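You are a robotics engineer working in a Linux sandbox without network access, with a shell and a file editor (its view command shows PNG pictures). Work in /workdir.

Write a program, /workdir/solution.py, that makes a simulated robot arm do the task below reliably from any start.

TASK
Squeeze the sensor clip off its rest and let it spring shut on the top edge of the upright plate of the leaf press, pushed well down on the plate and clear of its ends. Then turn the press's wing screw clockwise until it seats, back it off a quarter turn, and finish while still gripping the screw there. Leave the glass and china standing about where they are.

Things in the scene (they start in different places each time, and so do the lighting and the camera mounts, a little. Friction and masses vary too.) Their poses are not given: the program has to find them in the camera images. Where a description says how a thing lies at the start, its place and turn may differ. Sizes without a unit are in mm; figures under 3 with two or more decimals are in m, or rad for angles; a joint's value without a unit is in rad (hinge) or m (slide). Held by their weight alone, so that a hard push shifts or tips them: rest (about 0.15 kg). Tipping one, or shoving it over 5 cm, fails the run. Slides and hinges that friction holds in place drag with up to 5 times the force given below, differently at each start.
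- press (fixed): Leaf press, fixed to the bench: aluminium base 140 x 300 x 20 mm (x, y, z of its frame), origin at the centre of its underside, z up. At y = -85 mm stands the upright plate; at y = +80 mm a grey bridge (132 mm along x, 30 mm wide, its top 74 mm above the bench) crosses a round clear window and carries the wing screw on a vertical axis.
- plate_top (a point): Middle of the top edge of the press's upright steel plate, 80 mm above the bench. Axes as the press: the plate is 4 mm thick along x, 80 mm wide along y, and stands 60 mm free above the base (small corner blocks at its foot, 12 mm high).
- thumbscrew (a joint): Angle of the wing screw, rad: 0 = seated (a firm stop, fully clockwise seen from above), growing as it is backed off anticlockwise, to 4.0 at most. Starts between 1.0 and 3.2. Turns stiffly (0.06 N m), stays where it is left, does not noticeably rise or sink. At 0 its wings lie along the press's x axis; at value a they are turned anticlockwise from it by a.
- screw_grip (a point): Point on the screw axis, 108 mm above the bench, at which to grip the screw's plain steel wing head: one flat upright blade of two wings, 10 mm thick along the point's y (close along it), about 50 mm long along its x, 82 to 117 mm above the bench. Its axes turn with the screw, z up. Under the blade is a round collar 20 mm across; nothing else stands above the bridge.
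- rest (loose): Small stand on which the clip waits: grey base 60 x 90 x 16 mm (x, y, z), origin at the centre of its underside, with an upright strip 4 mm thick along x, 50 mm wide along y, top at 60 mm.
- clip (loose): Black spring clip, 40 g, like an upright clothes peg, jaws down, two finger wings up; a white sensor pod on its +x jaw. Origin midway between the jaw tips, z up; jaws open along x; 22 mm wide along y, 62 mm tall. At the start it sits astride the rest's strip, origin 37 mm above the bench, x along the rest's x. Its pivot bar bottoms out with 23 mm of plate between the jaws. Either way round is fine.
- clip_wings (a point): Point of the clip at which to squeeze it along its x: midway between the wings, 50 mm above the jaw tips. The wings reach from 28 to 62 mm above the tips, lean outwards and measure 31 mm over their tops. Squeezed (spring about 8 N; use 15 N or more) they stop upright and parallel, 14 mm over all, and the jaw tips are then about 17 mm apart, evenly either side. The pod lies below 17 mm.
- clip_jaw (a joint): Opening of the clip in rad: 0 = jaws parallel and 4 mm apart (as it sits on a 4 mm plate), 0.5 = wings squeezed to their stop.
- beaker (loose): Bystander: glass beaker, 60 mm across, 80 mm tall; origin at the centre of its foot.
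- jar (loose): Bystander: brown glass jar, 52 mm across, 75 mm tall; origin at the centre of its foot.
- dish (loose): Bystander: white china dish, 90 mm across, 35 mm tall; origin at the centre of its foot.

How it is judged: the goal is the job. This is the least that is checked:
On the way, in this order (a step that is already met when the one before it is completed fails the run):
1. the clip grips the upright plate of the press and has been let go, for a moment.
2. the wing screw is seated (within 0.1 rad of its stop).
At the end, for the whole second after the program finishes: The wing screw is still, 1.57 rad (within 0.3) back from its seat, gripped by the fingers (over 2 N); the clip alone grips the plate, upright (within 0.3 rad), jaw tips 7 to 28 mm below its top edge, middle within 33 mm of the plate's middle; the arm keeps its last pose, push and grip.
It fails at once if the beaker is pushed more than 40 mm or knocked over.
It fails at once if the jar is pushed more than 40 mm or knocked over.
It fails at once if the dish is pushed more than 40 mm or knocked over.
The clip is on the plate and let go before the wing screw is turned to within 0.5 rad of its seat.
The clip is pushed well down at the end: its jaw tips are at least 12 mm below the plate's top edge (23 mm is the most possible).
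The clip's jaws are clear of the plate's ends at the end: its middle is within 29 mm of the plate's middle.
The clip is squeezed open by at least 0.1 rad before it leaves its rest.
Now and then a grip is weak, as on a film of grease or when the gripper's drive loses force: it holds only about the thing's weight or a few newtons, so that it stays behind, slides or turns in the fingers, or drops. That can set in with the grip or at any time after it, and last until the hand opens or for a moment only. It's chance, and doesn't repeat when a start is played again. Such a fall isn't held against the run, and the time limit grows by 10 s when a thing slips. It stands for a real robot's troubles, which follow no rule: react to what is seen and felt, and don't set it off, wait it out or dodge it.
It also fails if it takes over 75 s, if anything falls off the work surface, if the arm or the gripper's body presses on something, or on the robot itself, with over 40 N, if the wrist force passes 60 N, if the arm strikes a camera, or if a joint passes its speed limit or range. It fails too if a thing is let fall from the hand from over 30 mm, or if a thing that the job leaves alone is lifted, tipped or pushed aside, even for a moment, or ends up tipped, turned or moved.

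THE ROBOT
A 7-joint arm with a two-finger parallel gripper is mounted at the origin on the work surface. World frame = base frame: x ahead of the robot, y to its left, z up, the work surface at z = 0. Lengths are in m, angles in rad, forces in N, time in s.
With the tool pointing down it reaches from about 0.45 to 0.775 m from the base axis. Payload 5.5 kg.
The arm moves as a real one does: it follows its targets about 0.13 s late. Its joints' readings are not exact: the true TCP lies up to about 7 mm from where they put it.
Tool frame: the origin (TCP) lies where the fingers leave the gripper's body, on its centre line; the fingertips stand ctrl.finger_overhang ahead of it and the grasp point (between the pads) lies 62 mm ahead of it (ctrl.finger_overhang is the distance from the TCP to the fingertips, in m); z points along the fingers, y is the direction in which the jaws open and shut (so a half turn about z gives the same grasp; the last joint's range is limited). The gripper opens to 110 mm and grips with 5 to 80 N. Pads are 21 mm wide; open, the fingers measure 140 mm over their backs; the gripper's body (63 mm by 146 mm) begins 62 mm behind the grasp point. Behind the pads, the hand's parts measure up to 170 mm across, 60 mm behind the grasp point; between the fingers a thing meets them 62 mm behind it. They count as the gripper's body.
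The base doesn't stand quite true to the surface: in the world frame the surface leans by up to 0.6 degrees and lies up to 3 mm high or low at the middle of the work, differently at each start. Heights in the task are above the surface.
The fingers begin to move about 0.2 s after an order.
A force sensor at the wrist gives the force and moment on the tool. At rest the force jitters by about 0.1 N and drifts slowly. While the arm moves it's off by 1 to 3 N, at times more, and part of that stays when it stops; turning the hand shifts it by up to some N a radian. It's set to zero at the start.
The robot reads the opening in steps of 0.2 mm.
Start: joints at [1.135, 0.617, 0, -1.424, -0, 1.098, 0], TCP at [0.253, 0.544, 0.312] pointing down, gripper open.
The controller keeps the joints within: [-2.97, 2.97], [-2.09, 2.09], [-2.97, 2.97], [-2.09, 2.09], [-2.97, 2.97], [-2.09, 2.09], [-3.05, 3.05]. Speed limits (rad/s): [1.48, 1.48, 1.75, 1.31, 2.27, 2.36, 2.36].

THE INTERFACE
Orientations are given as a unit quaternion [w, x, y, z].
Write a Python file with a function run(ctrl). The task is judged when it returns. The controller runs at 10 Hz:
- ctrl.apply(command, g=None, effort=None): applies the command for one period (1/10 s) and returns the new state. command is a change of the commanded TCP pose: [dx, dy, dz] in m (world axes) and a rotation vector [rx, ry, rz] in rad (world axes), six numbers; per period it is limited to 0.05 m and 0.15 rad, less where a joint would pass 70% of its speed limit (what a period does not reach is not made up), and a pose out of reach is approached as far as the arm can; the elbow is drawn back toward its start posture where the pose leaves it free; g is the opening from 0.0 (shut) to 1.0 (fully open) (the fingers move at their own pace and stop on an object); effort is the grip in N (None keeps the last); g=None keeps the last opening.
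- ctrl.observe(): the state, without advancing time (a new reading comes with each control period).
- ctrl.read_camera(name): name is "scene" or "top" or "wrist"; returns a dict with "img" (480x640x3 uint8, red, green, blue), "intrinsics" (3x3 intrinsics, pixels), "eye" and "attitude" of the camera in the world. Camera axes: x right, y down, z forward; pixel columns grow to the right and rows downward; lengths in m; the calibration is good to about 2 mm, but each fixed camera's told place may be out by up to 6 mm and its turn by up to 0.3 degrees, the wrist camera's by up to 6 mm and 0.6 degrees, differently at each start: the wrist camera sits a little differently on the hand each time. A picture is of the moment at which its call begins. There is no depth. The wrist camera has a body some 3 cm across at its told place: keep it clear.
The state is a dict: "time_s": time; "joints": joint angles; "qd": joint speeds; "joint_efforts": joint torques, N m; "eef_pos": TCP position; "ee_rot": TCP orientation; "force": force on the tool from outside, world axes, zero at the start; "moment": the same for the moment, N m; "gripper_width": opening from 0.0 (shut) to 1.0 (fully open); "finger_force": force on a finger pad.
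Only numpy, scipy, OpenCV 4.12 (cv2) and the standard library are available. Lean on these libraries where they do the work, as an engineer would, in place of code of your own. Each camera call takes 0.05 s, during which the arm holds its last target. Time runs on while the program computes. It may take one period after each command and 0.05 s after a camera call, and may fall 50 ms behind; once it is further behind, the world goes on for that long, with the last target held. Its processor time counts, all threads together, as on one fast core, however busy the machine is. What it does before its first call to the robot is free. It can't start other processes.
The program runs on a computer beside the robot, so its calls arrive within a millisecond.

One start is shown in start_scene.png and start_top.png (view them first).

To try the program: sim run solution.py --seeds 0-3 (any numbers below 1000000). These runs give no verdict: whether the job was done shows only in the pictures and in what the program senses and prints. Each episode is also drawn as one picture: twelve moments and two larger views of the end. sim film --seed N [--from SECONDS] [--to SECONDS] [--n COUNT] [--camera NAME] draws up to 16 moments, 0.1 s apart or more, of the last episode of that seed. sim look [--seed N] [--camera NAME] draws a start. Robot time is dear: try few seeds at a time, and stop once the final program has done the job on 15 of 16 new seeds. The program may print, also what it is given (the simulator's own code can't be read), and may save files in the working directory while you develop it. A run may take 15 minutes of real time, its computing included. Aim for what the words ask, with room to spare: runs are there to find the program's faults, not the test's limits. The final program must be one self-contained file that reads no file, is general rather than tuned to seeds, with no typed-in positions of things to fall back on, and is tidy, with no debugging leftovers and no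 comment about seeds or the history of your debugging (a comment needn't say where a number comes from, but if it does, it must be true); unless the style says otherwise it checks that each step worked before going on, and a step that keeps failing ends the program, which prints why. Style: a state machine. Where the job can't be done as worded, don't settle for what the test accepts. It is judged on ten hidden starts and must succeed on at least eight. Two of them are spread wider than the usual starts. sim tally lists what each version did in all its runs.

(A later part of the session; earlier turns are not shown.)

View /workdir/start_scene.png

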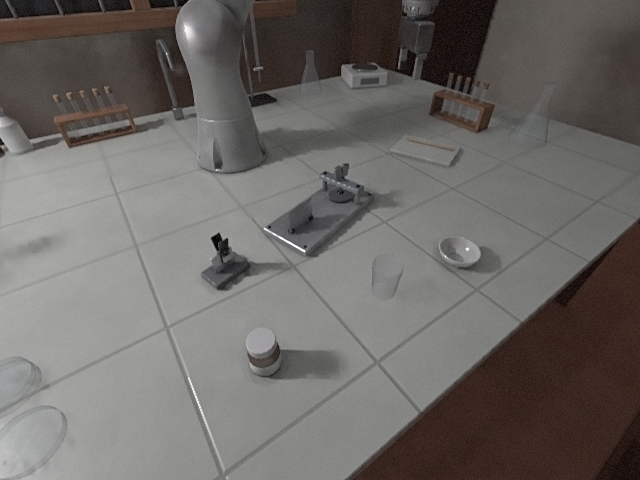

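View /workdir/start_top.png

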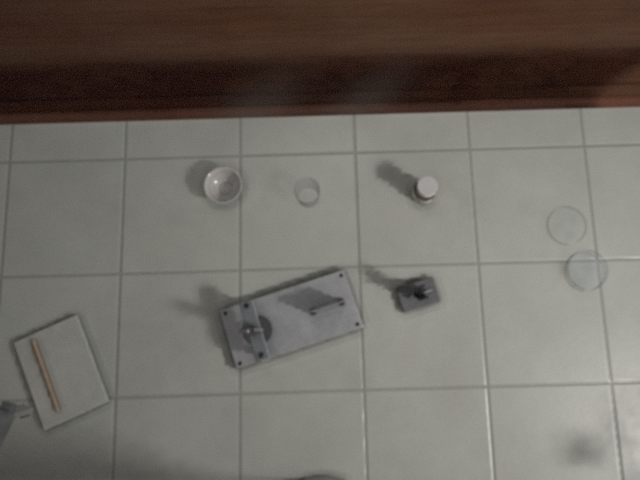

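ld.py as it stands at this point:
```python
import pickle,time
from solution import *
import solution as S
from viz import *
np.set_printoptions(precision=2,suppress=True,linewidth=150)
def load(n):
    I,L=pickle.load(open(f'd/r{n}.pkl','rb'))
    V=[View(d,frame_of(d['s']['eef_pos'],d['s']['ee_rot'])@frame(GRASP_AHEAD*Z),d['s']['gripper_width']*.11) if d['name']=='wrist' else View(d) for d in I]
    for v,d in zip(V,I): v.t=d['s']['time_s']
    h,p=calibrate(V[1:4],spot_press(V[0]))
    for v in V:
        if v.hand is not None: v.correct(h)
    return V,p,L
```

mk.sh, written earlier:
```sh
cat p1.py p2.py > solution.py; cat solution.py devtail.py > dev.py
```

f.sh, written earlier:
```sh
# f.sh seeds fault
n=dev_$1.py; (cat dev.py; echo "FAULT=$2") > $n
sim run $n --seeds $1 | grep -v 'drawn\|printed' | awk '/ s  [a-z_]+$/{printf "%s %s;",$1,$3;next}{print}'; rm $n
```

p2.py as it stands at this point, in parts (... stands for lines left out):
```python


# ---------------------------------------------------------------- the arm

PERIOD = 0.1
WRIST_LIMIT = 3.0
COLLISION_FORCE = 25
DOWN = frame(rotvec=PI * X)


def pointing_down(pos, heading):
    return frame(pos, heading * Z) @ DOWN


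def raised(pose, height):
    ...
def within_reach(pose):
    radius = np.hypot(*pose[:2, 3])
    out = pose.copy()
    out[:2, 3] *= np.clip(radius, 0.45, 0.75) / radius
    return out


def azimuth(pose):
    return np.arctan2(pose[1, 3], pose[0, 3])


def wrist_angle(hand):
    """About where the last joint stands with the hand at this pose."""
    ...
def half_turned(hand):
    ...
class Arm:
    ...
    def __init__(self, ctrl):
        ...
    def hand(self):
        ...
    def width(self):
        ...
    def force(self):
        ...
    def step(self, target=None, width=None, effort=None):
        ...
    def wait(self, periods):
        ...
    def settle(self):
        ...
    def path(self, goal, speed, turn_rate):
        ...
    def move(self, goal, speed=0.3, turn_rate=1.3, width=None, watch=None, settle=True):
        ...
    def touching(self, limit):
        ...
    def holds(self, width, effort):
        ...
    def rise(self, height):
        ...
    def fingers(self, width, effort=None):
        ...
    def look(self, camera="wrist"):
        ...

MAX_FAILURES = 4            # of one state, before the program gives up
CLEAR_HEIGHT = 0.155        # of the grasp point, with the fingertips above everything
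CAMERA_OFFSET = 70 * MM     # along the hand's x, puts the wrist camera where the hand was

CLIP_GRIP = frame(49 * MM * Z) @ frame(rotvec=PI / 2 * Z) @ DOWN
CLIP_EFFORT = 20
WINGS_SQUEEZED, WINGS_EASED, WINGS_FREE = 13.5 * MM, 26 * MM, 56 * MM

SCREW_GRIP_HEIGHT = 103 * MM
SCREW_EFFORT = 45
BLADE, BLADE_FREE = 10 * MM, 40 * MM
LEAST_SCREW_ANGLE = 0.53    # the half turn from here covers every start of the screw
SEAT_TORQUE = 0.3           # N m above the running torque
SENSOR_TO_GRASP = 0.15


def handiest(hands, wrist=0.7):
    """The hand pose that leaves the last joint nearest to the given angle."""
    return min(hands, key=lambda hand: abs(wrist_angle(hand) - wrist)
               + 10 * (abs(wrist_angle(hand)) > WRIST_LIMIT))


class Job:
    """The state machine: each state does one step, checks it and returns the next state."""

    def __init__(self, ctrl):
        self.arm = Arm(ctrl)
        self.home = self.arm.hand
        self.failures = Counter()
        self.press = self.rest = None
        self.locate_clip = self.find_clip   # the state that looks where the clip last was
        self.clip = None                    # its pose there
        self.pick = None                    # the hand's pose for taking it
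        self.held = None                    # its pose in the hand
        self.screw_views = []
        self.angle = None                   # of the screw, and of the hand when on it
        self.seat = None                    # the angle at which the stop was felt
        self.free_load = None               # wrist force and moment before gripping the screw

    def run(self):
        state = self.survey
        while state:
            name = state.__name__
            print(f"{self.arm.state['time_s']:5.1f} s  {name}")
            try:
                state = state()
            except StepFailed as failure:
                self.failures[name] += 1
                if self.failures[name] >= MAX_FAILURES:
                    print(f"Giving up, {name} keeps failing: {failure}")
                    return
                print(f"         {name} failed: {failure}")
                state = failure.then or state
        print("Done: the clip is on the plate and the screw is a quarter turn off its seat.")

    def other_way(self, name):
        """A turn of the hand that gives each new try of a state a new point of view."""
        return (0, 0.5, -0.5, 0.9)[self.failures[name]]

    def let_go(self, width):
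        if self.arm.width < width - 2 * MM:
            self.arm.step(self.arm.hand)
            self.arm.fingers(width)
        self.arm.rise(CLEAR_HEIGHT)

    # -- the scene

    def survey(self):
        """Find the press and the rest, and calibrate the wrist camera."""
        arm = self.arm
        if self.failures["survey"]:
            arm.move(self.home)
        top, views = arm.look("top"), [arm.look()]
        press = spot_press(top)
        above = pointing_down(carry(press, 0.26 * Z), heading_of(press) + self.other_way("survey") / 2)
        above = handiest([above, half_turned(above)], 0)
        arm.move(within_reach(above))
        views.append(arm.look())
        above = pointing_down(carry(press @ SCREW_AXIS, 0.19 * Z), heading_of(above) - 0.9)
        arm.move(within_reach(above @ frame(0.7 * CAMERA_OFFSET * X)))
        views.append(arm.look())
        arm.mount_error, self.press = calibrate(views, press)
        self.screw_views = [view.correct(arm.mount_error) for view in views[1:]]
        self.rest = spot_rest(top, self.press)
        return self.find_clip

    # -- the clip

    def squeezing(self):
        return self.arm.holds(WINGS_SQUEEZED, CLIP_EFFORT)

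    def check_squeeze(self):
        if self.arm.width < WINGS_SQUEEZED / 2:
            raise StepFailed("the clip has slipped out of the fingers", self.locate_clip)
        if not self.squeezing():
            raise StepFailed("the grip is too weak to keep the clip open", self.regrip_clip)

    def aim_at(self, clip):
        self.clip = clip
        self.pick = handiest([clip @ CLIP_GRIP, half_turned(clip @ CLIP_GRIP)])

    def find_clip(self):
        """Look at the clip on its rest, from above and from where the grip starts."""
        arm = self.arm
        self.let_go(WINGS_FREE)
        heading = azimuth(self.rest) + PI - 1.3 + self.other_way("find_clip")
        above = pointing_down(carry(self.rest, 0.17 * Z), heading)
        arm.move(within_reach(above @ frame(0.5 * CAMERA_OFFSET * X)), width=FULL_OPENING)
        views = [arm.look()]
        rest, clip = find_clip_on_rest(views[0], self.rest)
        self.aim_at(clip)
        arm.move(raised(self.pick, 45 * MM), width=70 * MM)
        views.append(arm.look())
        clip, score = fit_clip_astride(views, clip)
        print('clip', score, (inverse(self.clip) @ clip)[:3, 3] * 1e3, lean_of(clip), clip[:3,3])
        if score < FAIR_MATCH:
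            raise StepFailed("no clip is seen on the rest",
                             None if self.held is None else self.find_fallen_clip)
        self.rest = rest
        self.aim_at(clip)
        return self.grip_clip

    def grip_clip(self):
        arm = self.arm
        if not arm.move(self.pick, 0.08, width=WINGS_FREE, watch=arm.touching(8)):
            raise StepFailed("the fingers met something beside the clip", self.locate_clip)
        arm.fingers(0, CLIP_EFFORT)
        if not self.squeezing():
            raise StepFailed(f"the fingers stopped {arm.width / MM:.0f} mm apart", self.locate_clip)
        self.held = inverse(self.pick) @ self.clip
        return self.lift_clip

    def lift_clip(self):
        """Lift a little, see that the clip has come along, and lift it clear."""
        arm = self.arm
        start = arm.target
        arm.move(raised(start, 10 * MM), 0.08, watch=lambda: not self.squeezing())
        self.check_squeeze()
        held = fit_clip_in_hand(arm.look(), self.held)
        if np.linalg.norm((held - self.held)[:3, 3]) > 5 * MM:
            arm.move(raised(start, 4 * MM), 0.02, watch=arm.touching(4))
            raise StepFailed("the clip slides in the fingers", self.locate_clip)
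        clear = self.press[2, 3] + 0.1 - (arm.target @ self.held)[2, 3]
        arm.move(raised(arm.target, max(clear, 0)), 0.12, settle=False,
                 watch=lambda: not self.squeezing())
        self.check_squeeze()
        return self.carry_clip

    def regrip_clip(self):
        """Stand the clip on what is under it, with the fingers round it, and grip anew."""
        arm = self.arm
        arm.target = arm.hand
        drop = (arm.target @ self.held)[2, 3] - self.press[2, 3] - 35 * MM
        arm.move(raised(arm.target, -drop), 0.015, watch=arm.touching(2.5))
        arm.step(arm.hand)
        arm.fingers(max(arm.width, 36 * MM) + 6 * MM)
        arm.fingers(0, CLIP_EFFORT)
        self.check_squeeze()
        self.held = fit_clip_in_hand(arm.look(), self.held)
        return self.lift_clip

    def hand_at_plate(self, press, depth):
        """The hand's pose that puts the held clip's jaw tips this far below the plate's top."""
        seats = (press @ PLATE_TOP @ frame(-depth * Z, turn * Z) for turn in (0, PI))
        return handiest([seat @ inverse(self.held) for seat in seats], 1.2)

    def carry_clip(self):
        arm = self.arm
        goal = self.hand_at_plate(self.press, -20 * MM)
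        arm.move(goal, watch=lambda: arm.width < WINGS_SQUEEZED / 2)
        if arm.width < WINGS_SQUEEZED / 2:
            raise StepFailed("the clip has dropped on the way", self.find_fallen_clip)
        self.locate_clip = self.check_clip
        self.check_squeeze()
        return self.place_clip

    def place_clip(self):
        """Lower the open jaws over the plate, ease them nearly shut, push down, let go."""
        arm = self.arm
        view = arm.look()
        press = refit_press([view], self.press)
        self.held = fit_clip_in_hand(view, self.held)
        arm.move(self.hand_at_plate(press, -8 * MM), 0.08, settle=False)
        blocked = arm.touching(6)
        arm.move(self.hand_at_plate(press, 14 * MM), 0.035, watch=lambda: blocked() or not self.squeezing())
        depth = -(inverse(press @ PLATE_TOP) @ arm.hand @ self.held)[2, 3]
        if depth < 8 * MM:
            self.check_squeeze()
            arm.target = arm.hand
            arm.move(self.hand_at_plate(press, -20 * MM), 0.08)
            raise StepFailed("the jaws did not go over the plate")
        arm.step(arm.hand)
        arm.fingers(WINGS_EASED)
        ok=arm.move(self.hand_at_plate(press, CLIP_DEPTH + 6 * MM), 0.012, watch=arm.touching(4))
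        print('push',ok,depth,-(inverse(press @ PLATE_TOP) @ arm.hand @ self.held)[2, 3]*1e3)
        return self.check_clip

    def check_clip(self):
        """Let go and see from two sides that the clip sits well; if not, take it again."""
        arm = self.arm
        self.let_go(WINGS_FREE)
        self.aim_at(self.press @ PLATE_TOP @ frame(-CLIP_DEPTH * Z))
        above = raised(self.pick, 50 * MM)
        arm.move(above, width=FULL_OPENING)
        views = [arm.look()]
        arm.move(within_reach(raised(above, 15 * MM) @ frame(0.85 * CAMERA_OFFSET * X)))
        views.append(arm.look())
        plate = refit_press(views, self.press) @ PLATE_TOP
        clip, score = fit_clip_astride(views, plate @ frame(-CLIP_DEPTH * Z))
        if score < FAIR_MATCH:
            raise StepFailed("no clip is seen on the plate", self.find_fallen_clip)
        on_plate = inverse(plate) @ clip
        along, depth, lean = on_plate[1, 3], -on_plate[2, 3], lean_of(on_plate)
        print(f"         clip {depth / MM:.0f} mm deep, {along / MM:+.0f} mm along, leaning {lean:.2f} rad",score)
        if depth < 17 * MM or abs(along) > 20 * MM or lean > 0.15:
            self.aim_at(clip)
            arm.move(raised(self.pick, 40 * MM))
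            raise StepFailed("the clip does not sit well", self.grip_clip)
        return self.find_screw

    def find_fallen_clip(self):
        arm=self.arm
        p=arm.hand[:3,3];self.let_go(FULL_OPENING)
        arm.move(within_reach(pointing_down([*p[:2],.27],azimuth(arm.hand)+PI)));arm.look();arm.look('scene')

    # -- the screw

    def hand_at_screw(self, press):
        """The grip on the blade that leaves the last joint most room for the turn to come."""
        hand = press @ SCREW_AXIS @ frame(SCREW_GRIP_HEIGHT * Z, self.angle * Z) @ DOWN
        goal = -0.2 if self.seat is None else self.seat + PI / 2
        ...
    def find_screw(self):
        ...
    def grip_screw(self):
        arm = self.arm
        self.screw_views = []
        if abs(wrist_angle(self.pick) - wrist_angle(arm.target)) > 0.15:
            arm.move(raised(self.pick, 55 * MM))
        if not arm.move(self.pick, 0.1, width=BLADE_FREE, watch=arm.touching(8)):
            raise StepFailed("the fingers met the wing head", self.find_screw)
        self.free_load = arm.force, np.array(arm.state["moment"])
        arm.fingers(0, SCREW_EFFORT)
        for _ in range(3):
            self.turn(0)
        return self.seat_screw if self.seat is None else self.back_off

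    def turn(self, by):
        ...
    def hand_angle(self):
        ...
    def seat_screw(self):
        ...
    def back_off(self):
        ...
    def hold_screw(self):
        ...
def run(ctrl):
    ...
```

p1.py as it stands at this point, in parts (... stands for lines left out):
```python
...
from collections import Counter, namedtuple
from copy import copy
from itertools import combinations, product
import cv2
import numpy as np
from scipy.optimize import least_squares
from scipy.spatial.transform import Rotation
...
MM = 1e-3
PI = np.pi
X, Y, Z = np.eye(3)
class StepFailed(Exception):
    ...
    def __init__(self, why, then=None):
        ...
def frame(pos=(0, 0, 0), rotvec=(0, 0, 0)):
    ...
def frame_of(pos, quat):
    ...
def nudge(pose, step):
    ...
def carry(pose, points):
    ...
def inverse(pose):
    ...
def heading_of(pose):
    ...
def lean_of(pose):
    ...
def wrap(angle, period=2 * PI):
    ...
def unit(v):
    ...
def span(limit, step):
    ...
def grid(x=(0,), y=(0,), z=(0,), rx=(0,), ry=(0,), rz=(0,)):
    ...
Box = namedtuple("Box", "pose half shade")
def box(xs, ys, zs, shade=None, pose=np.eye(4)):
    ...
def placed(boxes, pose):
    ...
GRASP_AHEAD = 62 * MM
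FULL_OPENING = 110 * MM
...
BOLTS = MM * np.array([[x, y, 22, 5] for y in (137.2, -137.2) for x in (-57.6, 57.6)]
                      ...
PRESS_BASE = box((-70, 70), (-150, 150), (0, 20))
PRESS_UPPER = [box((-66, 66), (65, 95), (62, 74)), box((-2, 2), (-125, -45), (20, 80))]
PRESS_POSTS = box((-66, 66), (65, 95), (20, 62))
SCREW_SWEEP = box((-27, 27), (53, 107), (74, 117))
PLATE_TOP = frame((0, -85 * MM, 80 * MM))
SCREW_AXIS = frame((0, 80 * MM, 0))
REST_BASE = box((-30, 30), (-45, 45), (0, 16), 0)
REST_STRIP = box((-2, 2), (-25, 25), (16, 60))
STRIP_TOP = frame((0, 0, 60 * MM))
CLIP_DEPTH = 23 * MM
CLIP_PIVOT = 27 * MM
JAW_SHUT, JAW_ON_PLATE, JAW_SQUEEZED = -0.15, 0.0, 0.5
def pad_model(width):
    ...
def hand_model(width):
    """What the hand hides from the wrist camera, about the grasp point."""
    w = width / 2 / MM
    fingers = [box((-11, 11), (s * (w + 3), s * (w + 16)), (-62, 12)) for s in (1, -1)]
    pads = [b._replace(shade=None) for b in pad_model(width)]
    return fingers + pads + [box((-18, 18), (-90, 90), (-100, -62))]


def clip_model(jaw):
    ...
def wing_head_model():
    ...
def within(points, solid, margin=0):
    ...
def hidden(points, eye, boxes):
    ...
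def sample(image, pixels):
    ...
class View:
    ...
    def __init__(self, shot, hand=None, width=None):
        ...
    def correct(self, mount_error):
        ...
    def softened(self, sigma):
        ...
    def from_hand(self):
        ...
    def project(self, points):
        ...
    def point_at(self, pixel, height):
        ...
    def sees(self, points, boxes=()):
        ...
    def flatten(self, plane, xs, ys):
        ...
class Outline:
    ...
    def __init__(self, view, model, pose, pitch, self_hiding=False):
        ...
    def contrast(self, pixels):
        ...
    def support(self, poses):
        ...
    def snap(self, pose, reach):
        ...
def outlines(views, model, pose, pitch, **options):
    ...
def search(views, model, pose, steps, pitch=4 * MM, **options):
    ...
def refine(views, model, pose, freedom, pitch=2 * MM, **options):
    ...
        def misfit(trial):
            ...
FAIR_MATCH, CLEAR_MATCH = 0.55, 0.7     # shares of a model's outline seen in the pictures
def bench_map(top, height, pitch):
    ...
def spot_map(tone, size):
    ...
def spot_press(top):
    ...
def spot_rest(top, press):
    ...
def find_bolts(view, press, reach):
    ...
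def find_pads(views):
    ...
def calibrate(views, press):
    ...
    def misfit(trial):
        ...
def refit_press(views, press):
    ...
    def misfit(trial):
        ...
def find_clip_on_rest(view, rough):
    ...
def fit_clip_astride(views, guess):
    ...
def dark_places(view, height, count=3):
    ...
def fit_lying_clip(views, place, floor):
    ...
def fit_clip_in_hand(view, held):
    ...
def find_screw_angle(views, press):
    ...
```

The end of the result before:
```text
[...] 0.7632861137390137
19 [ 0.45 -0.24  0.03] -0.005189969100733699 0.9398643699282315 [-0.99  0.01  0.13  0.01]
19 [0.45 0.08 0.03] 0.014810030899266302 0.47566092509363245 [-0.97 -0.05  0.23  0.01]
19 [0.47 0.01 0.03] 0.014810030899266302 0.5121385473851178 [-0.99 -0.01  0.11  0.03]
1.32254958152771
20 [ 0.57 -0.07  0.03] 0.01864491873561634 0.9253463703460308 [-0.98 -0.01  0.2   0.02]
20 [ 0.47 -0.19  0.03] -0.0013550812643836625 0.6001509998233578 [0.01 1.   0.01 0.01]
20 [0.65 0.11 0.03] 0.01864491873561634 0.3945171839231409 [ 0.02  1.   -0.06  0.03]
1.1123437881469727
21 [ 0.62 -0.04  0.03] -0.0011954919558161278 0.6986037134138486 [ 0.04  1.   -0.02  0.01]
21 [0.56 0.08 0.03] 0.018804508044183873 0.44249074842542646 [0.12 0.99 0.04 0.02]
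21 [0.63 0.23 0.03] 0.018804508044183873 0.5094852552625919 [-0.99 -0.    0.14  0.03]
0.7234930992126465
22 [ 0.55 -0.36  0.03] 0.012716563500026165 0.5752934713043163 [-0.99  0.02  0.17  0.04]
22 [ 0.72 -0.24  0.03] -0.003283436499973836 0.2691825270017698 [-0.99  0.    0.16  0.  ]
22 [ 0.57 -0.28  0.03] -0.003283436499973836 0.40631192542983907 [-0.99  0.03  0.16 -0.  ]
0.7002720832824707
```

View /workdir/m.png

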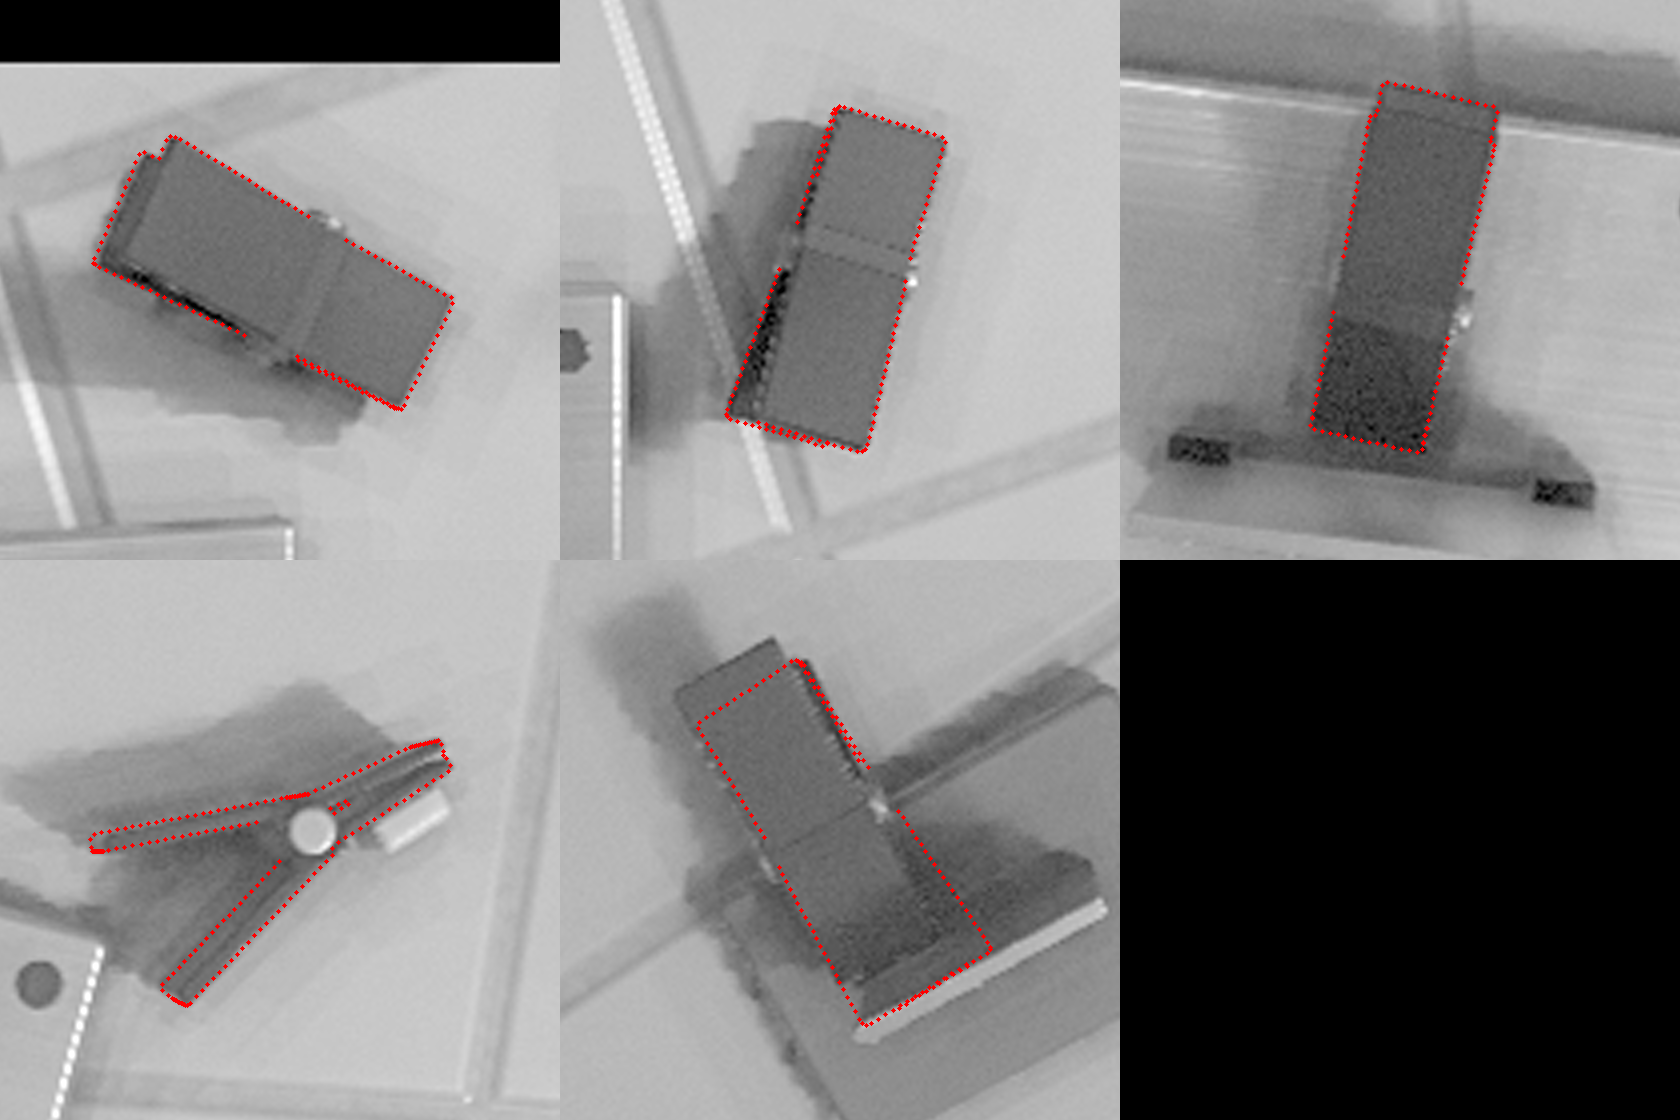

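```bash
cd /workdir; python3 - <<'E'
s=open('p2.py').read()
s=s.replace('''def azimuth(''','''def backed_off(hand, distance):
    return hand @ frame(-distance * Z)


def can_stand(hand, width, obstacles):
    """Whether the arm reaches this hand pose, with fingers, body and camera clear."""
    if not 0.43 < np.hypot(*carry(hand, -WRIST_BEHIND * Z)[:2]) < 0.77 or abs(wrist_angle(hand)) > 2.7:
        return False
    parts = hand_model(width)[:2] + [box((-32, 32), (-85, 85), (-130, -60)),
                                     box((-90, -50), (-30, 15), (-145, -105))]
    points = np.vstack([carry(hand @ b.pose, grid(*(np.linspace(-h, h, int(h / (3 * MM)) + 2)
                                                    for h in b.half))[:, :3]) for b in parts])
    return not any(within(points, solid, 2 * MM).any() for solid in obstacles)


def azimuth(''')
s=s.replace("COLLISION_FORCE = 25\n","WRIST_BEHIND = 0.27         # from the grasp point back to the arm's wrist\nCOLLISION_FORCE = 25\n")
s=s.replace('''SCREW_GRIP_HEIGHT =''','''CLIP_BREADTH = 21.5 * MM
PROP_LEAN = 0.29
# Places on the side of the press's base to lean a clip on; x points into the base.
PROPS = [frame(np.array([x, y, 0]) * MM, turn * Z) for x, y, turn in
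         ((-42, -150, PI / 2), (-70, -10, 0), (42, -150, PI / 2), (70, -10, PI))]

SCREW_GRIP_HEIGHT =''',1)
s=s.replace('''        self.screw_views = []
        self.angle = None ''','''        self.perch = None                   # the height of what is under it while it is held
        self.last_held = None               # where the hand last had it
        self.prop = None                    # where to lean it, if it has fallen on a wing
        self.screw_views = []
        self.angle = None ''')
s=s.replace('''        self.rest = rest
        self.aim_at(clip)
''','''        self.rest = rest
        self.perch = (rest @ STRIP_TOP)[2, 3]
        self.aim_at(clip)
''')
s=s.replace('''    def check_squeeze(self):
        if self.arm.width < WINGS_SQUEEZED / 2:
''','''    def empty_handed(self):
        if self.arm.width < WINGS_SQUEEZED / 2:
            return True
        if self.squeezing():
            self.last_held = self.arm.hand[:3, 3]
        return False

    def check_squeeze(self):
        if self.empty_handed():
''')
s=s.replace('''        self.held = inverse(self.pick) @ self.clip
        return self.lift_clip
''','''        self.held = inverse(self.pick) @ self.clip
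        self.last_held = self.pick[:3, 3]
        return self.lift_clip
''')
s=s.replace('''        clear = self.press[2, 3] + 0.1 - (arm.target @ self.held)[2, 3]
''','''        clear = self.press[2, 3] + 0.1 + np.linalg.norm(self.held[:3, 3]) - arm.target[2, 3]
''')
s=s.replace('''        drop = (arm.target @ self.held)[2, 3] - self.press[2, 3] - 35 * MM
        arm.move(raised(arm.target, -drop), 0.015, watch=arm.touching(2.5))
        arm.step(arm.hand)
        arm.fingers(max(arm.width, 36 * MM) + 6 * MM)
''','''        drop = max((arm.target @ self.held)[2, 3] - self.perch + 2 * MM, 0)
        touched = arm.touching(2.5)
        arm.move(raised(arm.target, -drop), 0.02, watch=lambda: touched() or self.empty_handed())
        if self.empty_handed():
            raise StepFailed("the clip has slipped out of the fingers", self.locate_clip)
        arm.step(arm.hand)
        arm.fingers(WINGS_CAGED)
''')
s=s.replace("WINGS_SQUEEZED, WINGS_EASED, WINGS_FREE = 13.5 * MM, 26 * MM, 56 * MM","WINGS_SQUEEZED, WINGS_EASED, WINGS_CAGED, WINGS_FREE = 13.5 * MM, 26 * MM, 43 * MM, 56 * MM")
s=s.replace('''        return handiest([seat @ inverse(self.held) for seat in seats], 1.2)
''','''        hands = [seat @ inverse(self.held) for seat in seats]
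        # A slanted hand must lean away from the bridge.
        return handiest([hand for hand in hands if hand[:3, 2] @ press[:3, 1] > -0.45], 1.2)
''')
a=s.index("        arm.move(goal, watch=lambda: arm.width <");b=s.index("        self.locate_clip = self.check_clip")
s=s[:a]+'''        route = [goal]
        if (inverse(self.press) @ arm.target)[1, 3] > 0:
            route = [raised(arm.target, 40 * MM), raised(goal, 40 * MM), goal]
        for pose in route:
            if not arm.move(pose, watch=self.empty_handed):
                raise StepFailed("the clip has dropped on the way", self.find_fallen_clip)
        self.perch = (self.press @ PLATE_TOP)[2, 3]
'''+s[b:]
a=s.index("    def find_fallen_clip(");b=s.index("    # -- the screw")
s=s[:a]+'''    # -- a clip that has fallen

    def fixtures(self):
        """The bench, the bases of the press and the rest, and then what stands on those."""
        bench = box((-900, 900), (-900, 900), (-50, 0), pose=self.press)
        return ([bench] + placed([PRESS_BASE], self.press) + placed([REST_BASE, REST_STRIP], self.rest)
                + placed(PRESS_UPPER + [PRESS_POSTS, SCREW_SWEEP], self.press))

    def floor_at(self, place):
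        return max(carry(base.pose, base.half * Z)[2] for base in self.fixtures()[:3]
                   if within(np.r_[place[:2], base.pose[2, 3]], base))

    def find_fallen_clip(self):
        """Look round where the clip was lost, then closely from its side."""
        arm = self.arm
        self.locate_clip = self.find_fallen_clip
        self.let_go(WINGS_FREE)
        above = frame((*self.last_held[:2], 0.27))
        above = pointing_down(above[:3, 3], azimuth(above) + PI + 2 * self.other_way("find_fallen_clip"))
        arm.move(within_reach(above), width=FULL_OPENING)
        views = [arm.look()]
        fits = [fit_lying_clip(views, place, self.floor_at(place)) for place in dark_places(views[0], 0.03)]
        _, clip = fits[np.argmax([score - 0.07 * rank for rank, (score, _) in enumerate(fits)])]
        place = carry(clip, 30 * MM * Z)
        beside = pointing_down((*place[:2], CLEAR_HEIGHT), np.arctan2(clip[1, 2], clip[0, 2]) + PI / 2)
        arm.move(within_reach(handiest([beside, half_turned(beside)], 0) @ frame(-40 * MM * X)))
        views.append(arm.look())
        score, self.clip = fit_lying_clip(views, place, self.floor_at(place))
        print('lying',score,[f[0] for f in fits],self.clip[:3,3],self.clip[2])
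        if score < FAIR_MATCH:
            raise StepFailed("no fallen clip is seen")
        self.perch = self.clip[2, 3]
        return self.reach_for_wings if abs(self.clip[2, 1]) > 0.7 else self.pick_up_by_wing

    def come_near(self, hand, width):
        """Bring the hand down to where it can slide along its fingers to the given pose."""
        near = backed_off(hand, 45 * MM)
        self.arm.move(raised(near, max(CLEAR_HEIGHT + 20 * MM - near[2, 3], 0)), turn_rate=1.0,
                      width=width, settle=False)
        self.arm.move(near, 0.12)

    def reach_for_wings(self):
        """A clip on its side can be squeezed as it lies, with the hand slanting."""
        slants = [self.clip @ frame(46 * MM * Z + 8 * MM * Y, -slant * X) @ frame(rotvec=PI / 2 * Z) @ DOWN
                  for slant in (0.8, 0.95, 0.65)]
        hands = [hand for grip in slants for hand in (grip, half_turned(grip))
                 if can_stand(hand, WINGS_FREE, self.fixtures())]
        if not hands:
            raise StepFailed("the hand cannot get at the fallen clip", self.find_fallen_clip)
        self.pick = hands[0]
        self.come_near(self.pick, WINGS_FREE)
        return self.grip_clip

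    def leaning_on(self, prop, gap):
        return prop @ frame(-gap * X, PROP_LEAN * Y)

    def pick_up_by_wing(self):
        """A clip on one wing cannot be squeezed: take it by the edges of the upper wing."""
        arm, solids = self.arm, self.fixtures()
        grips = [frame((-12 * MM, 0, 46 * MM), slant * Y) @ frame(rotvec=PI / 2 * Y) @ frame(rotvec=turn * Z)
                 for slant in (0.75, 0.9, 0.55, 0.35) for turn in (0, PI)]
        for prop, grip in product(PROPS, grips):
            self.prop = self.press @ prop
            upright = pointing_down(carry(self.prop, (-20 * MM, 0, 47 * MM)), heading_of(self.prop) + PI / 2)
            if (can_stand(self.clip @ grip, BLADE_FREE, solids)
                    and all(can_stand(self.leaning_on(self.prop, gap) @ grip, BLADE_FREE, solids)
                            for gap in (10 * MM, 50 * MM))
                    and can_stand(handiest([upright, half_turned(upright)]), 70 * MM, solids)):
                break
        else:
            raise StepFailed("the hand cannot get at the fallen clip", self.find_fallen_clip)
        print('plan',prop[:3,3],grip[:3,2])
        self.come_near(self.clip @ grip, BLADE_FREE)
        if not arm.move(self.clip @ grip, 0.06, watch=arm.touching(6)):
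            raise StepFailed("the fingers met something beside the clip", self.find_fallen_clip)
        arm.fingers(0, CLIP_EFFORT)
        self.held = inverse(grip)
        self.check_wing_grip()
        arm.rise(CLEAR_HEIGHT + 20 * MM)
        return self.prop_clip

    def check_wing_grip(self):
        if not self.arm.holds(CLIP_BREADTH, CLIP_EFFORT):
            raise StepFailed(f"the fingers are {self.arm.width / MM:.0f} mm apart", self.find_fallen_clip)
        self.last_held = self.arm.hand[:3, 3]

    def prop_clip(self):
        """Stand the clip on the bench, feel for the press's base and leave it leaning there."""
        arm = self.arm
        hand = self.leaning_on(self.prop, 28 * MM) @ inverse(self.held)
        arm.move(raised(hand, arm.target[2, 3] - hand[2, 3]), turn_rate=1.0, settle=False,
                 watch=self.check_wing_grip)
        arm.move(raised(hand, 10 * MM), 0.12, watch=self.check_wing_grip)
        if arm.move(raised(hand, -10 * MM), 0.01, watch=arm.touching(2.5)):
            print("         the bench was not felt")
        arm.target = arm.hand
        arm.move(raised(arm.target, 1.5 * MM))
        if arm.move(frame(28 * MM * self.prop[:3, 0]) @ arm.target, 0.012, watch=arm.touching(2.5)):
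            print("         the press's base was not felt")
        self.check_wing_grip()
        self.clip = arm.hand @ self.held
        print('propped',(inverse(self.prop)@self.clip)[:3,3]*1e3)
        arm.step(frame(-0.5 * MM * self.prop[:3, 0]) @ arm.hand)
        arm.fingers(BLADE_FREE)
        arm.move(backed_off(arm.target, 40 * MM), 0.1, settle=False)
        arm.rise(0.12)
        return self.grip_propped_clip

    def grip_propped_clip(self):
        """Close in loosely on the leaning clip's wings, draw it upright and squeeze it."""
        arm = self.arm
        foot = (inverse(self.prop) @ self.clip)[0, 3]
        self.aim_at(self.prop @ frame((foot - 6 * MM, 0, -MM)))
        around = frame(22 * MM * self.prop[:3, 0]) @ self.pick
        arm.move(raised(around, 60 * MM), turn_rate=1.0, width=70 * MM)
        arm.look()
        if not arm.move(around, 0.08, watch=arm.touching(6)):
            raise StepFailed("the fingers met something beside the clip", self.find_fallen_clip)
        arm.fingers(WINGS_CAGED)
        arm.move(self.pick, 0.04)
        self.perch = self.prop[2, 3]
        return self.grip_clip

'''+s[b:]
s=s.replace('''        if not arm.move(self.pick, 0.08, width=WINGS_FREE, watch=arm.touching(8)):''','''        if not arm.move(self.pick, 0.08, width=min(arm.width, WINGS_FREE), watch=arm.touching(8)):''')
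open('p2.py','w').write(s)
E
sh mk.sh; sh f.sh 10-11 "[('carry_clip',3,'drop')]"; sh f.sh 13 "[('carry_clip',9,'drop')]"
```

```text
seed 10: ran (33.88 s, 4.73 s of it while the program computed)
  peaks (forces smoothed over 0.04 s; joint_speed as a share of its limit): {'wrist_N': 8.95, 'joint_speed': 0.65}
0.0 survey;5.0 find_clip;    clip 0.8710943161063656 [0.14 0.63 2.69] 0.013832551012842881 [ 0.53 -0.33  0.04]
9.9 grip_clip;11.9 lift_clip;    inhand 0.6982306451502166 0.6982306451502166 [0. 0. 0.] 0.0
13.3 carry_clip;       INJECT ('carry_clip', 3, 'drop')
             carry_clip failed: the clip has dropped on the way
14.3 find_fallen_clip;    lying 0.8373511060713831 [np.float64(0.6754726115411024), np.float64(0.4899280976804392), np.float64(0.5504624736136826)] [ 0.55 -0.25  0.01] [-0.03  1.    0.    0.01]
19.4 reach_for_wings;             reach_for_wings failed: the hand cannot get at the fallen clip
19.4 find_fallen_clip;    lying 0.8349437735010337 [np.float64(0.6789799567012553), np.float64(0.5063775098210339), np.float64(0.5674330634480041)] [ 0.55 -0.25  0.01] [-0.03  1.   -0.    0.01]
23.6 reach_for_wings;             reach_for_wings failed: the hand cannot get at the fallen clip
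23.6 find_fallen_clip;    lying 0.8381779337674672 [np.float64(0.6736115988569349), np.float64(0.5044200739373523), np.float64(0.5271355316097172)] [ 0.55 -0.25  0.01] [-0.03  1.    0.    0.01]
27.8 reach_for_wings;             reach_for_wings failed: the hand cannot get at the fallen clip
27.8 find_fallen_clip;    lying 0.8347944443349586 [np.float64(0.6774692907320885), np.float64(0.5028035650784427), np.float64(0.5624873759392802)] [ 0.55 -0.25  0.01] [-0.03  1.   -0.01  0.01]
32.0 reach_for_wings;    Giving up, reach_for_wings keeps failing: the hand cannot get at the fallen clip
    log 23
seed 11: ran (38.62 s, 5.27 s of it while the program computed)
  peaks (forces smoothed over 0.04 s; joint_speed as a share of its limit): {'wrist_N': 9.55, 'joint_speed': 0.66}
0.0 survey;5.0 find_clip;    clip 0.7870357093982016 [ 1.18  0.51 -2.1 ] 0.015626409070028276 [ 0.56 -0.34  0.03]
9.9 grip_clip;12.2 lift_clip;    inhand 0.6139296921831283 0.6220137228010222 [ 0.  0. -1.] 0.0
14.1 carry_clip;       INJECT ('carry_clip', 3, 'drop')
             carry_clip failed: the clip has dropped on the way
15.1 find_fallen_clip;    lying 0.8537597146125047 [np.float64(0.825401985474981), np.float64(0.6315575786960903), np.float64(0.39348560475787714)] [ 0.48 -0.28  0.01] [-0.99 -0.    0.13  0.01]
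21.4 pick_up_by_wing;             pick_up_by_wing failed: the hand cannot get at the fallen clip
21.4 find_fallen_clip;    lying 0.8872712986966571 [np.float64(0.8544690150231431), np.float64(0.5994655610303802), np.float64(0.3878979006437371)] [ 0.48 -0.28  0.01] [-0.99 -0.01  0.12  0.01]
26.8 pick_up_by_wing;             pick_up_by_wing failed: the hand cannot get at the fallen clip
26.8 find_fallen_clip;    lying 0.8730221103820753 [np.float64(0.860494936646465), np.float64(0.6033227293259018), np.float64(0.3882525132273765)] [ 0.48 -0.28  0.01] [-0.99 -0.01  0.13  0.01]
31.7 pick_up_by_wing;             pick_up_by_wing failed: the hand cannot get at the fallen clip
31.7 find_fallen_clip;    lying 0.873651495263536 [np.float64(0.8637573504311079), np.float64(0.6008495311732004), np.float64(0.39300622162247945)] [ 0.48 -0.28  0.01] [-0.99 -0.01  0.12  0.01]
36.8 pick_up_by_wing;    Giving up, pick_up_by_wing keeps failing: the hand cannot get at the fallen clip
    log 24
2 run
seed 13: ran (33.99 s, 4.74 s of it while the program computed)
  peaks (forces smoothed over 0.04 s; joint_speed as a share of its limit): {'wrist_N': 9.72, 'joint_speed': 0.63}
0.0 survey;4.7 find_clip;    clip 0.8065765977316196 [-0.68  0.63  3.03] 0.01062202563771343 [ 0.59 -0.34  0.03]
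10.0 grip_clip;12.2 lift_clip;    inhand 0.668069418016524 0.6989640488149838 [-0.  0.  0.] 0.0
14.1 carry_clip;       INJECT ('carry_clip', 9, 'drop')
             carry_clip failed: the clip has dropped on the way
15.7 find_fallen_clip;    lying 0.7639687957405052 [np.float64(0.5950108980108395), np.float64(0.4547770624863371), np.float64(0.8167906871962833)] [ 0.63 -0.08  0.01] [-0.03  1.    0.01  0.01]
21.1 reach_for_wings;             reach_for_wings failed: the hand cannot get at the fallen clip
21.1 find_fallen_clip;    lying 0.7599426678235477 [np.float64(0.5769409366821582), np.float64(0.45546538298541495), np.float64(0.8142572871117304)] [ 0.63 -0.08  0.01] [-0.03  1.    0.    0.01]
25.4 reach_for_wings;             reach_for_wings failed: the hand cannot get at the fallen clip
25.4 find_fallen_clip;    lying 0.778568400275167 [np.float64(0.5735765936237521), np.float64(0.4584725801444416), np.float64(0.7456281657417076)] [ 0.63 -0.08  0.01] [-0.03  1.    0.    0.01]
29.1 reach_for_wings;             reach_for_wings failed: the hand cannot get at the fallen clip
29.1 find_fallen_clip;    lying 0.775159090279519 [np.float64(0.585794753380753), np.float64(0.4530667619205503), np.float64(0.7440515149123419)] [ 0.63 -0.08  0.01] [-0.02  1.    0.    0.01]
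32.5 reach_for_wings;    Giving up, reach_for_wings keeps failing: the hand cannot get at the fallen clip
    log 25
1 run
```

```bash
cd /workdir; cat > t11.py <<'E'
from ld import *
import sys
def why(hand,width,obstacles):
    r=np.hypot(*carry(hand, -WRIST_BEHIND * Z)[:2]);o=[round(r,2),round(wrist_angle(hand),1)]
    parts = hand_model(width)[:2] + [box((-32, 32), (-85, 85), (-130, -60)),box((-90, -50), (-30, 15), (-145, -105))]
    for i,b in enumerate(parts):
        P=carry(hand @ b.pose, grid(*(np.linspace(-h, h, int(h / (3 * MM)) + 2) for h in b.half))[:, :3])
        o+=[f'{i}x{j}' for j,s in enumerate(obstacles) if within(P,s,.002).any()]
    return ' '.join(map(str,o))
I=[]
for n in map(int,sys.argv[1:]):
    V,p,L=load(n);J=Job.__new__(Job);J.press=p;J.rest=find_clip_on_rest(V[4],spot_rest(V[0],p))[0]
    W=V[7:9];F=[fit_lying_clip(W,pl,J.floor_at(pl)) for pl in dark_places(W[0],.03)];s,c=max(F,key=lambda f:f[0]);print(n,s,(inverse(p)@c)[:3,3],c[:3,2],p[:2,3])
    I+=[overlay(S,v,clip_model(JAW_SHUT),c,r=150,f=2,centre=(0,0,.03)) for v in W]
    so=J.fixtures()
    if abs(c[2,1])>.7:
        for sl in (.8,.95,.65):
            g=c @ frame(46 * MM * Z + 8 * MM * Y, -sl * X) @ frame(rotvec=PI / 2 * Z) @ DOWN
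            print(sl,why(g,.056,so),'|',why(half_turned(g),.056,so))
    else:
        for sl in (0.75, 0.9, 0.55, 0.35):
          for t in (0,PI):
            g=frame((-12 * MM, 0, 46 * MM), sl * Y) @ frame(rotvec=PI / 2 * Y) @ frame(rotvec=t * Z)
            print(sl,why(c@g,.04,so),[why(J.leaning_on(p@q,.01)@g,.04,so) for q in PROPS])
tile(I,2*2 if len(I)>6 else 2)
E
python3 t11.py 23 24 25
```

View /workdir/m.png

```text
23 0.8372832520011982 [ 0.12 -0.18  0.01] [0.79 0.61 0.  ] [ 0.47 -0.05]
0.8 0.74 -1.0 0x0 1x0 | 0.74 2.1 0x0 1x0
0.95 0.71 -1.0 0x0 1x0 | 0.71 2.1 0x0 1x0
0.65 0.75 -1.0 0x0 1x0 | 0.75 2.1 0x0 1x0
24 0.8543843157565167 [ 0.1  -0.2   0.01] [-0.7   0.7   0.13] [ 0.45 -0.06]
0.75 0.36 -2.9 1x1 2x5 ['0.45 -1.7', '0.24 0.2', '0.53 -1.7', '0.66 -3.0']
0.75 0.36 0.3 0x1 2x5 ['0.45 1.4', '0.24 -2.9', '0.53 1.4', '0.66 0.2']
0.9 0.33 -2.9 1x1 2x5 ['0.43 -1.7', '0.28 0.2', '0.51 -1.7', '0.63 -3.0']
0.9 0.33 0.3 0x1 2x5 ['0.43 1.4', '0.28 -2.9', '0.51 1.4', '0.63 0.2']
0.55 0.41 -2.9 1x1 ['0.47 -1.7', '0.2 0.2', '0.54 -1.7', '0.71 -3.0']
0.55 0.41 0.3 0x1 ['0.47 1.4', '0.2 -2.9', '0.54 1.4', '0.71 0.2']
0.35 0.46 -2.9 1x1 ['0.49 -1.7', '0.17 0.2', '0.56 -1.7', '0.74 -3.0']
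0.35 0.46 0.3 0x1 ['0.49 1.4', '0.17 -2.9', '0.56 1.4', '0.74 0.2']
25 0.7630487909314704 [ 0.11 -0.2   0.01] [0.16 0.99 0.01] [0.56 0.13]
0.8 0.68 -1.5 0x0 0x1 | 0.68 1.7 1x0 1x1
0.95 0.67 -1.5 0x0 0x1 | 0.67 1.7 1x0 1x1
0.65 0.69 -1.5 0x0 0x1 | 0.69 1.7 1x0 1x1
```

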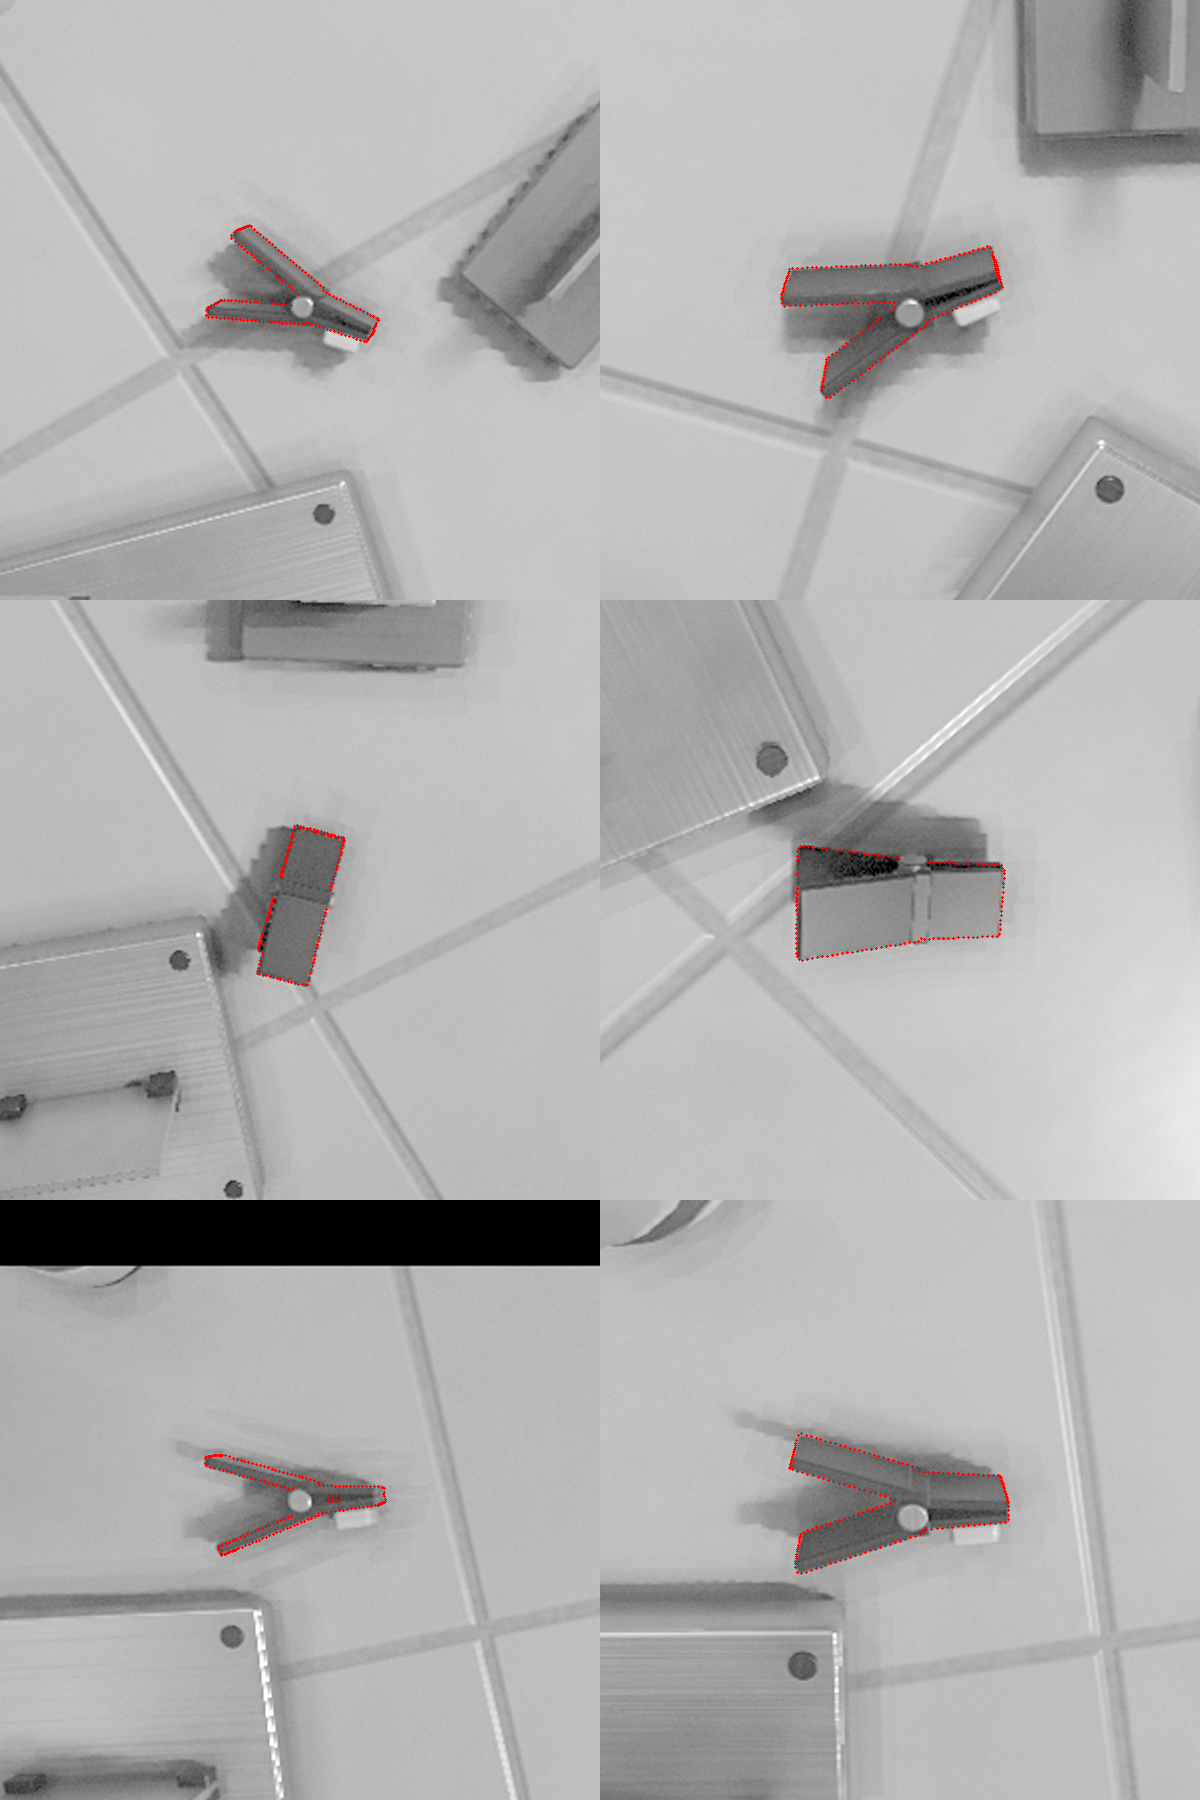

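```bash
cd /workdir; python3 - <<'E'
s=open('p1.py').read()
s=s.replace("s * (w + 16)","s * (w + 14)")
open('p1.py','w').write(s)
s=open('p2.py').read()
s=s.replace('''                                     box((-90, -50), (-30, 15), (-145, -105))]''','''                                     box((-90, -50), (-30, 15), (-145, -105)),
                                     box((-55, 55), (-55, 55), (-260, -160))]''')
s=s.replace("with fingers, body and camera clear","with fingers, body, camera and wrist clear")
s=s.replace("within(points, solid, 2 * MM).any() for solid in obstacles)","within(points, solid, MM).any() for solid in obstacles)")
a=s.index("    def reach_for_wings(");b=s.index("        self.come_near(self.clip @ grip")
s=s[:a]+'''    def reach_for_wings(self):
        """A clip on its side can be squeezed as it lies, with the hand slanting."""
        solids = self.fixtures()
        for up, slant, turn in product((7 * MM, 11 * MM), (0.8, 1.0, 0.65, 1.15), (1, -1)):
            grip = frame(46 * MM * Z + up * Y, -slant * X) @ frame(rotvec=turn * PI / 2 * Z) @ DOWN
            if can_stand(self.clip @ grip, WINGS_CAGED + 4 * MM, solids):
                self.pick = self.clip @ grip
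                self.come_near(self.pick, WINGS_CAGED + 4 * MM)
                return self.grip_clip
        raise StepFailed("the hand cannot get at the fallen clip", self.find_fallen_clip)

    def plan_propping(self):
        """A grip on the upper wing and a place on the press, both with room for the hand."""
        solids = self.fixtures()
        grips = [frame((-out, 0, 46 * MM), (slant + PI / 2) * Y) @ frame(rotvec=turn * Z)
                 for out in (12 * MM, 19 * MM) for slant in (0.7, 0.9, 0.5, 0.3, 0.1) for turn in (0, PI)]
        grips = [grip for grip in grips if can_stand(self.clip @ grip, CLIP_BREADTH + 10 * MM, solids)]
        for prop in (self.press @ prop for prop in PROPS):
            upright = pointing_down(carry(prop, (-20 * MM, 0, 47 * MM)), heading_of(prop) + PI / 2)
            if can_stand(handiest([upright, half_turned(upright)]), 70 * MM, solids):
                for grip in grips:
                    if all(can_stand(leaning_on(prop, gap) @ grip, BLADE_FREE, solids)
                           for gap in (10 * MM, 45 * MM)):
                        print('plan',(inverse(self.press)@prop)[:3,3],grip[:3,2],grip[:3,3]*1e3)
                        return grip, prop
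        raise StepFailed("the hand cannot get at the fallen clip", self.find_fallen_clip)

    def pick_up_by_wing(self):
        """A clip on one wing cannot be squeezed: take it by the edges of the upper wing."""
        arm = self.arm
        grip, self.prop = self.plan_propping()
'''+s[b:]
s=s.replace("self.come_near(self.clip @ grip, BLADE_FREE)","self.come_near(self.clip @ grip, CLIP_BREADTH + 10 * MM)")
s=s.replace("self.leaning_on(","leaning_on(")
s=s.replace('''class Job:''','''def leaning_on(prop, gap):
    """Pose of a clip that leans towards a prop, with its jaw tips this far from it."""
    return prop @ frame(-gap * X, PROP_LEAN * Y)


class Job:''')
open('p2.py','w').write(s)
E
sh mk.sh; cat > t11.py <<'E'
from ld import *
import sys
for n in (18,19,20,21,22,23,24,25):
    V,p,L=load(n);J=Job.__new__(Job);J.press=p;J.rest=find_clip_on_rest(V[4],spot_rest(V[0],p))[0]
    W=V[7:9] if n>22 else V[-2:-1];F=[fit_lying_clip(W,pl,J.floor_at(pl)) for pl in dark_places(W[0],.03)];s,c=max(F,key=lambda f:f[0]);print(n,s,(inverse(p)@c)[:3,3]*1e3,c[:3,2])
    J.clip=c;J.come_near=lambda h,w:print('side ok',(inverse(c)@h)[:3,2:]);t=time.time()
    try: J.reach_for_wings() if abs(c[2,1])>.7 else J.plan_propping()
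    except StepFailed as e: print(e)
    print(time.time()-t)
E
python3 t11.py
```

```text
18 0.8069854571926359 [  96.79 -173.07   11.43] [0.67 0.73 0.14]
plan [-0.04 -0.15  0.  ] [ 0.76  0.   -0.64] [-12.   0.  46.]
0.09417581558227539
19 0.9398643699282315 [  97.6  -198.48   10.51] [-0.8   0.59  0.13]
plan [ 0.04 -0.15  0.  ] [ 0.96  0.   -0.3 ] [-12.   0.  46.]
0.028725862503051758
20 0.9253463699592038 [  9.43 -80.57  25.52] [ 0.93 -0.32  0.2 ]
plan [-0.04 -0.15  0.  ] [ 0.76  0.   -0.64] [-12.   0.  46.]
0.044194698333740234
21 0.6986037134138486 [ 112.97 -197.43    8.12] [-0.54  0.84 -0.02]
side ok [[-0.    0.  ]
 [-0.91  0.01]
 [-0.41  0.05]]
0.027640819549560547
22 0.5872281382127943 [ 263.58 -409.92   40.38] [-0.98  0.03  0.17]
plan [ 0.04 -0.15  0.  ] [ 0.76  0.   -0.64] [-12.   0.  46.]
0.10358595848083496
23 0.8372832520011982 [ 122.97 -175.63    6.43] [0.79 0.61 0.  ]
side ok [[ 0.    0.  ]
 [-0.84  0.01]
 [-0.54  0.05]]
0.0191037654876709
24 0.8543843157565167 [ 100.06 -204.34    8.32] [-0.7   0.7   0.13]
plan [ 0.04 -0.15  0.  ] [ 0.96  0.   -0.3 ] [-12.   0.  46.]
0.030602455139160156
25 0.7630487909314704 [ 106.28 -195.85    9.64] [0.16 0.99 0.01]
the hand cannot get at the fallen clip
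0.04987621307373047
```

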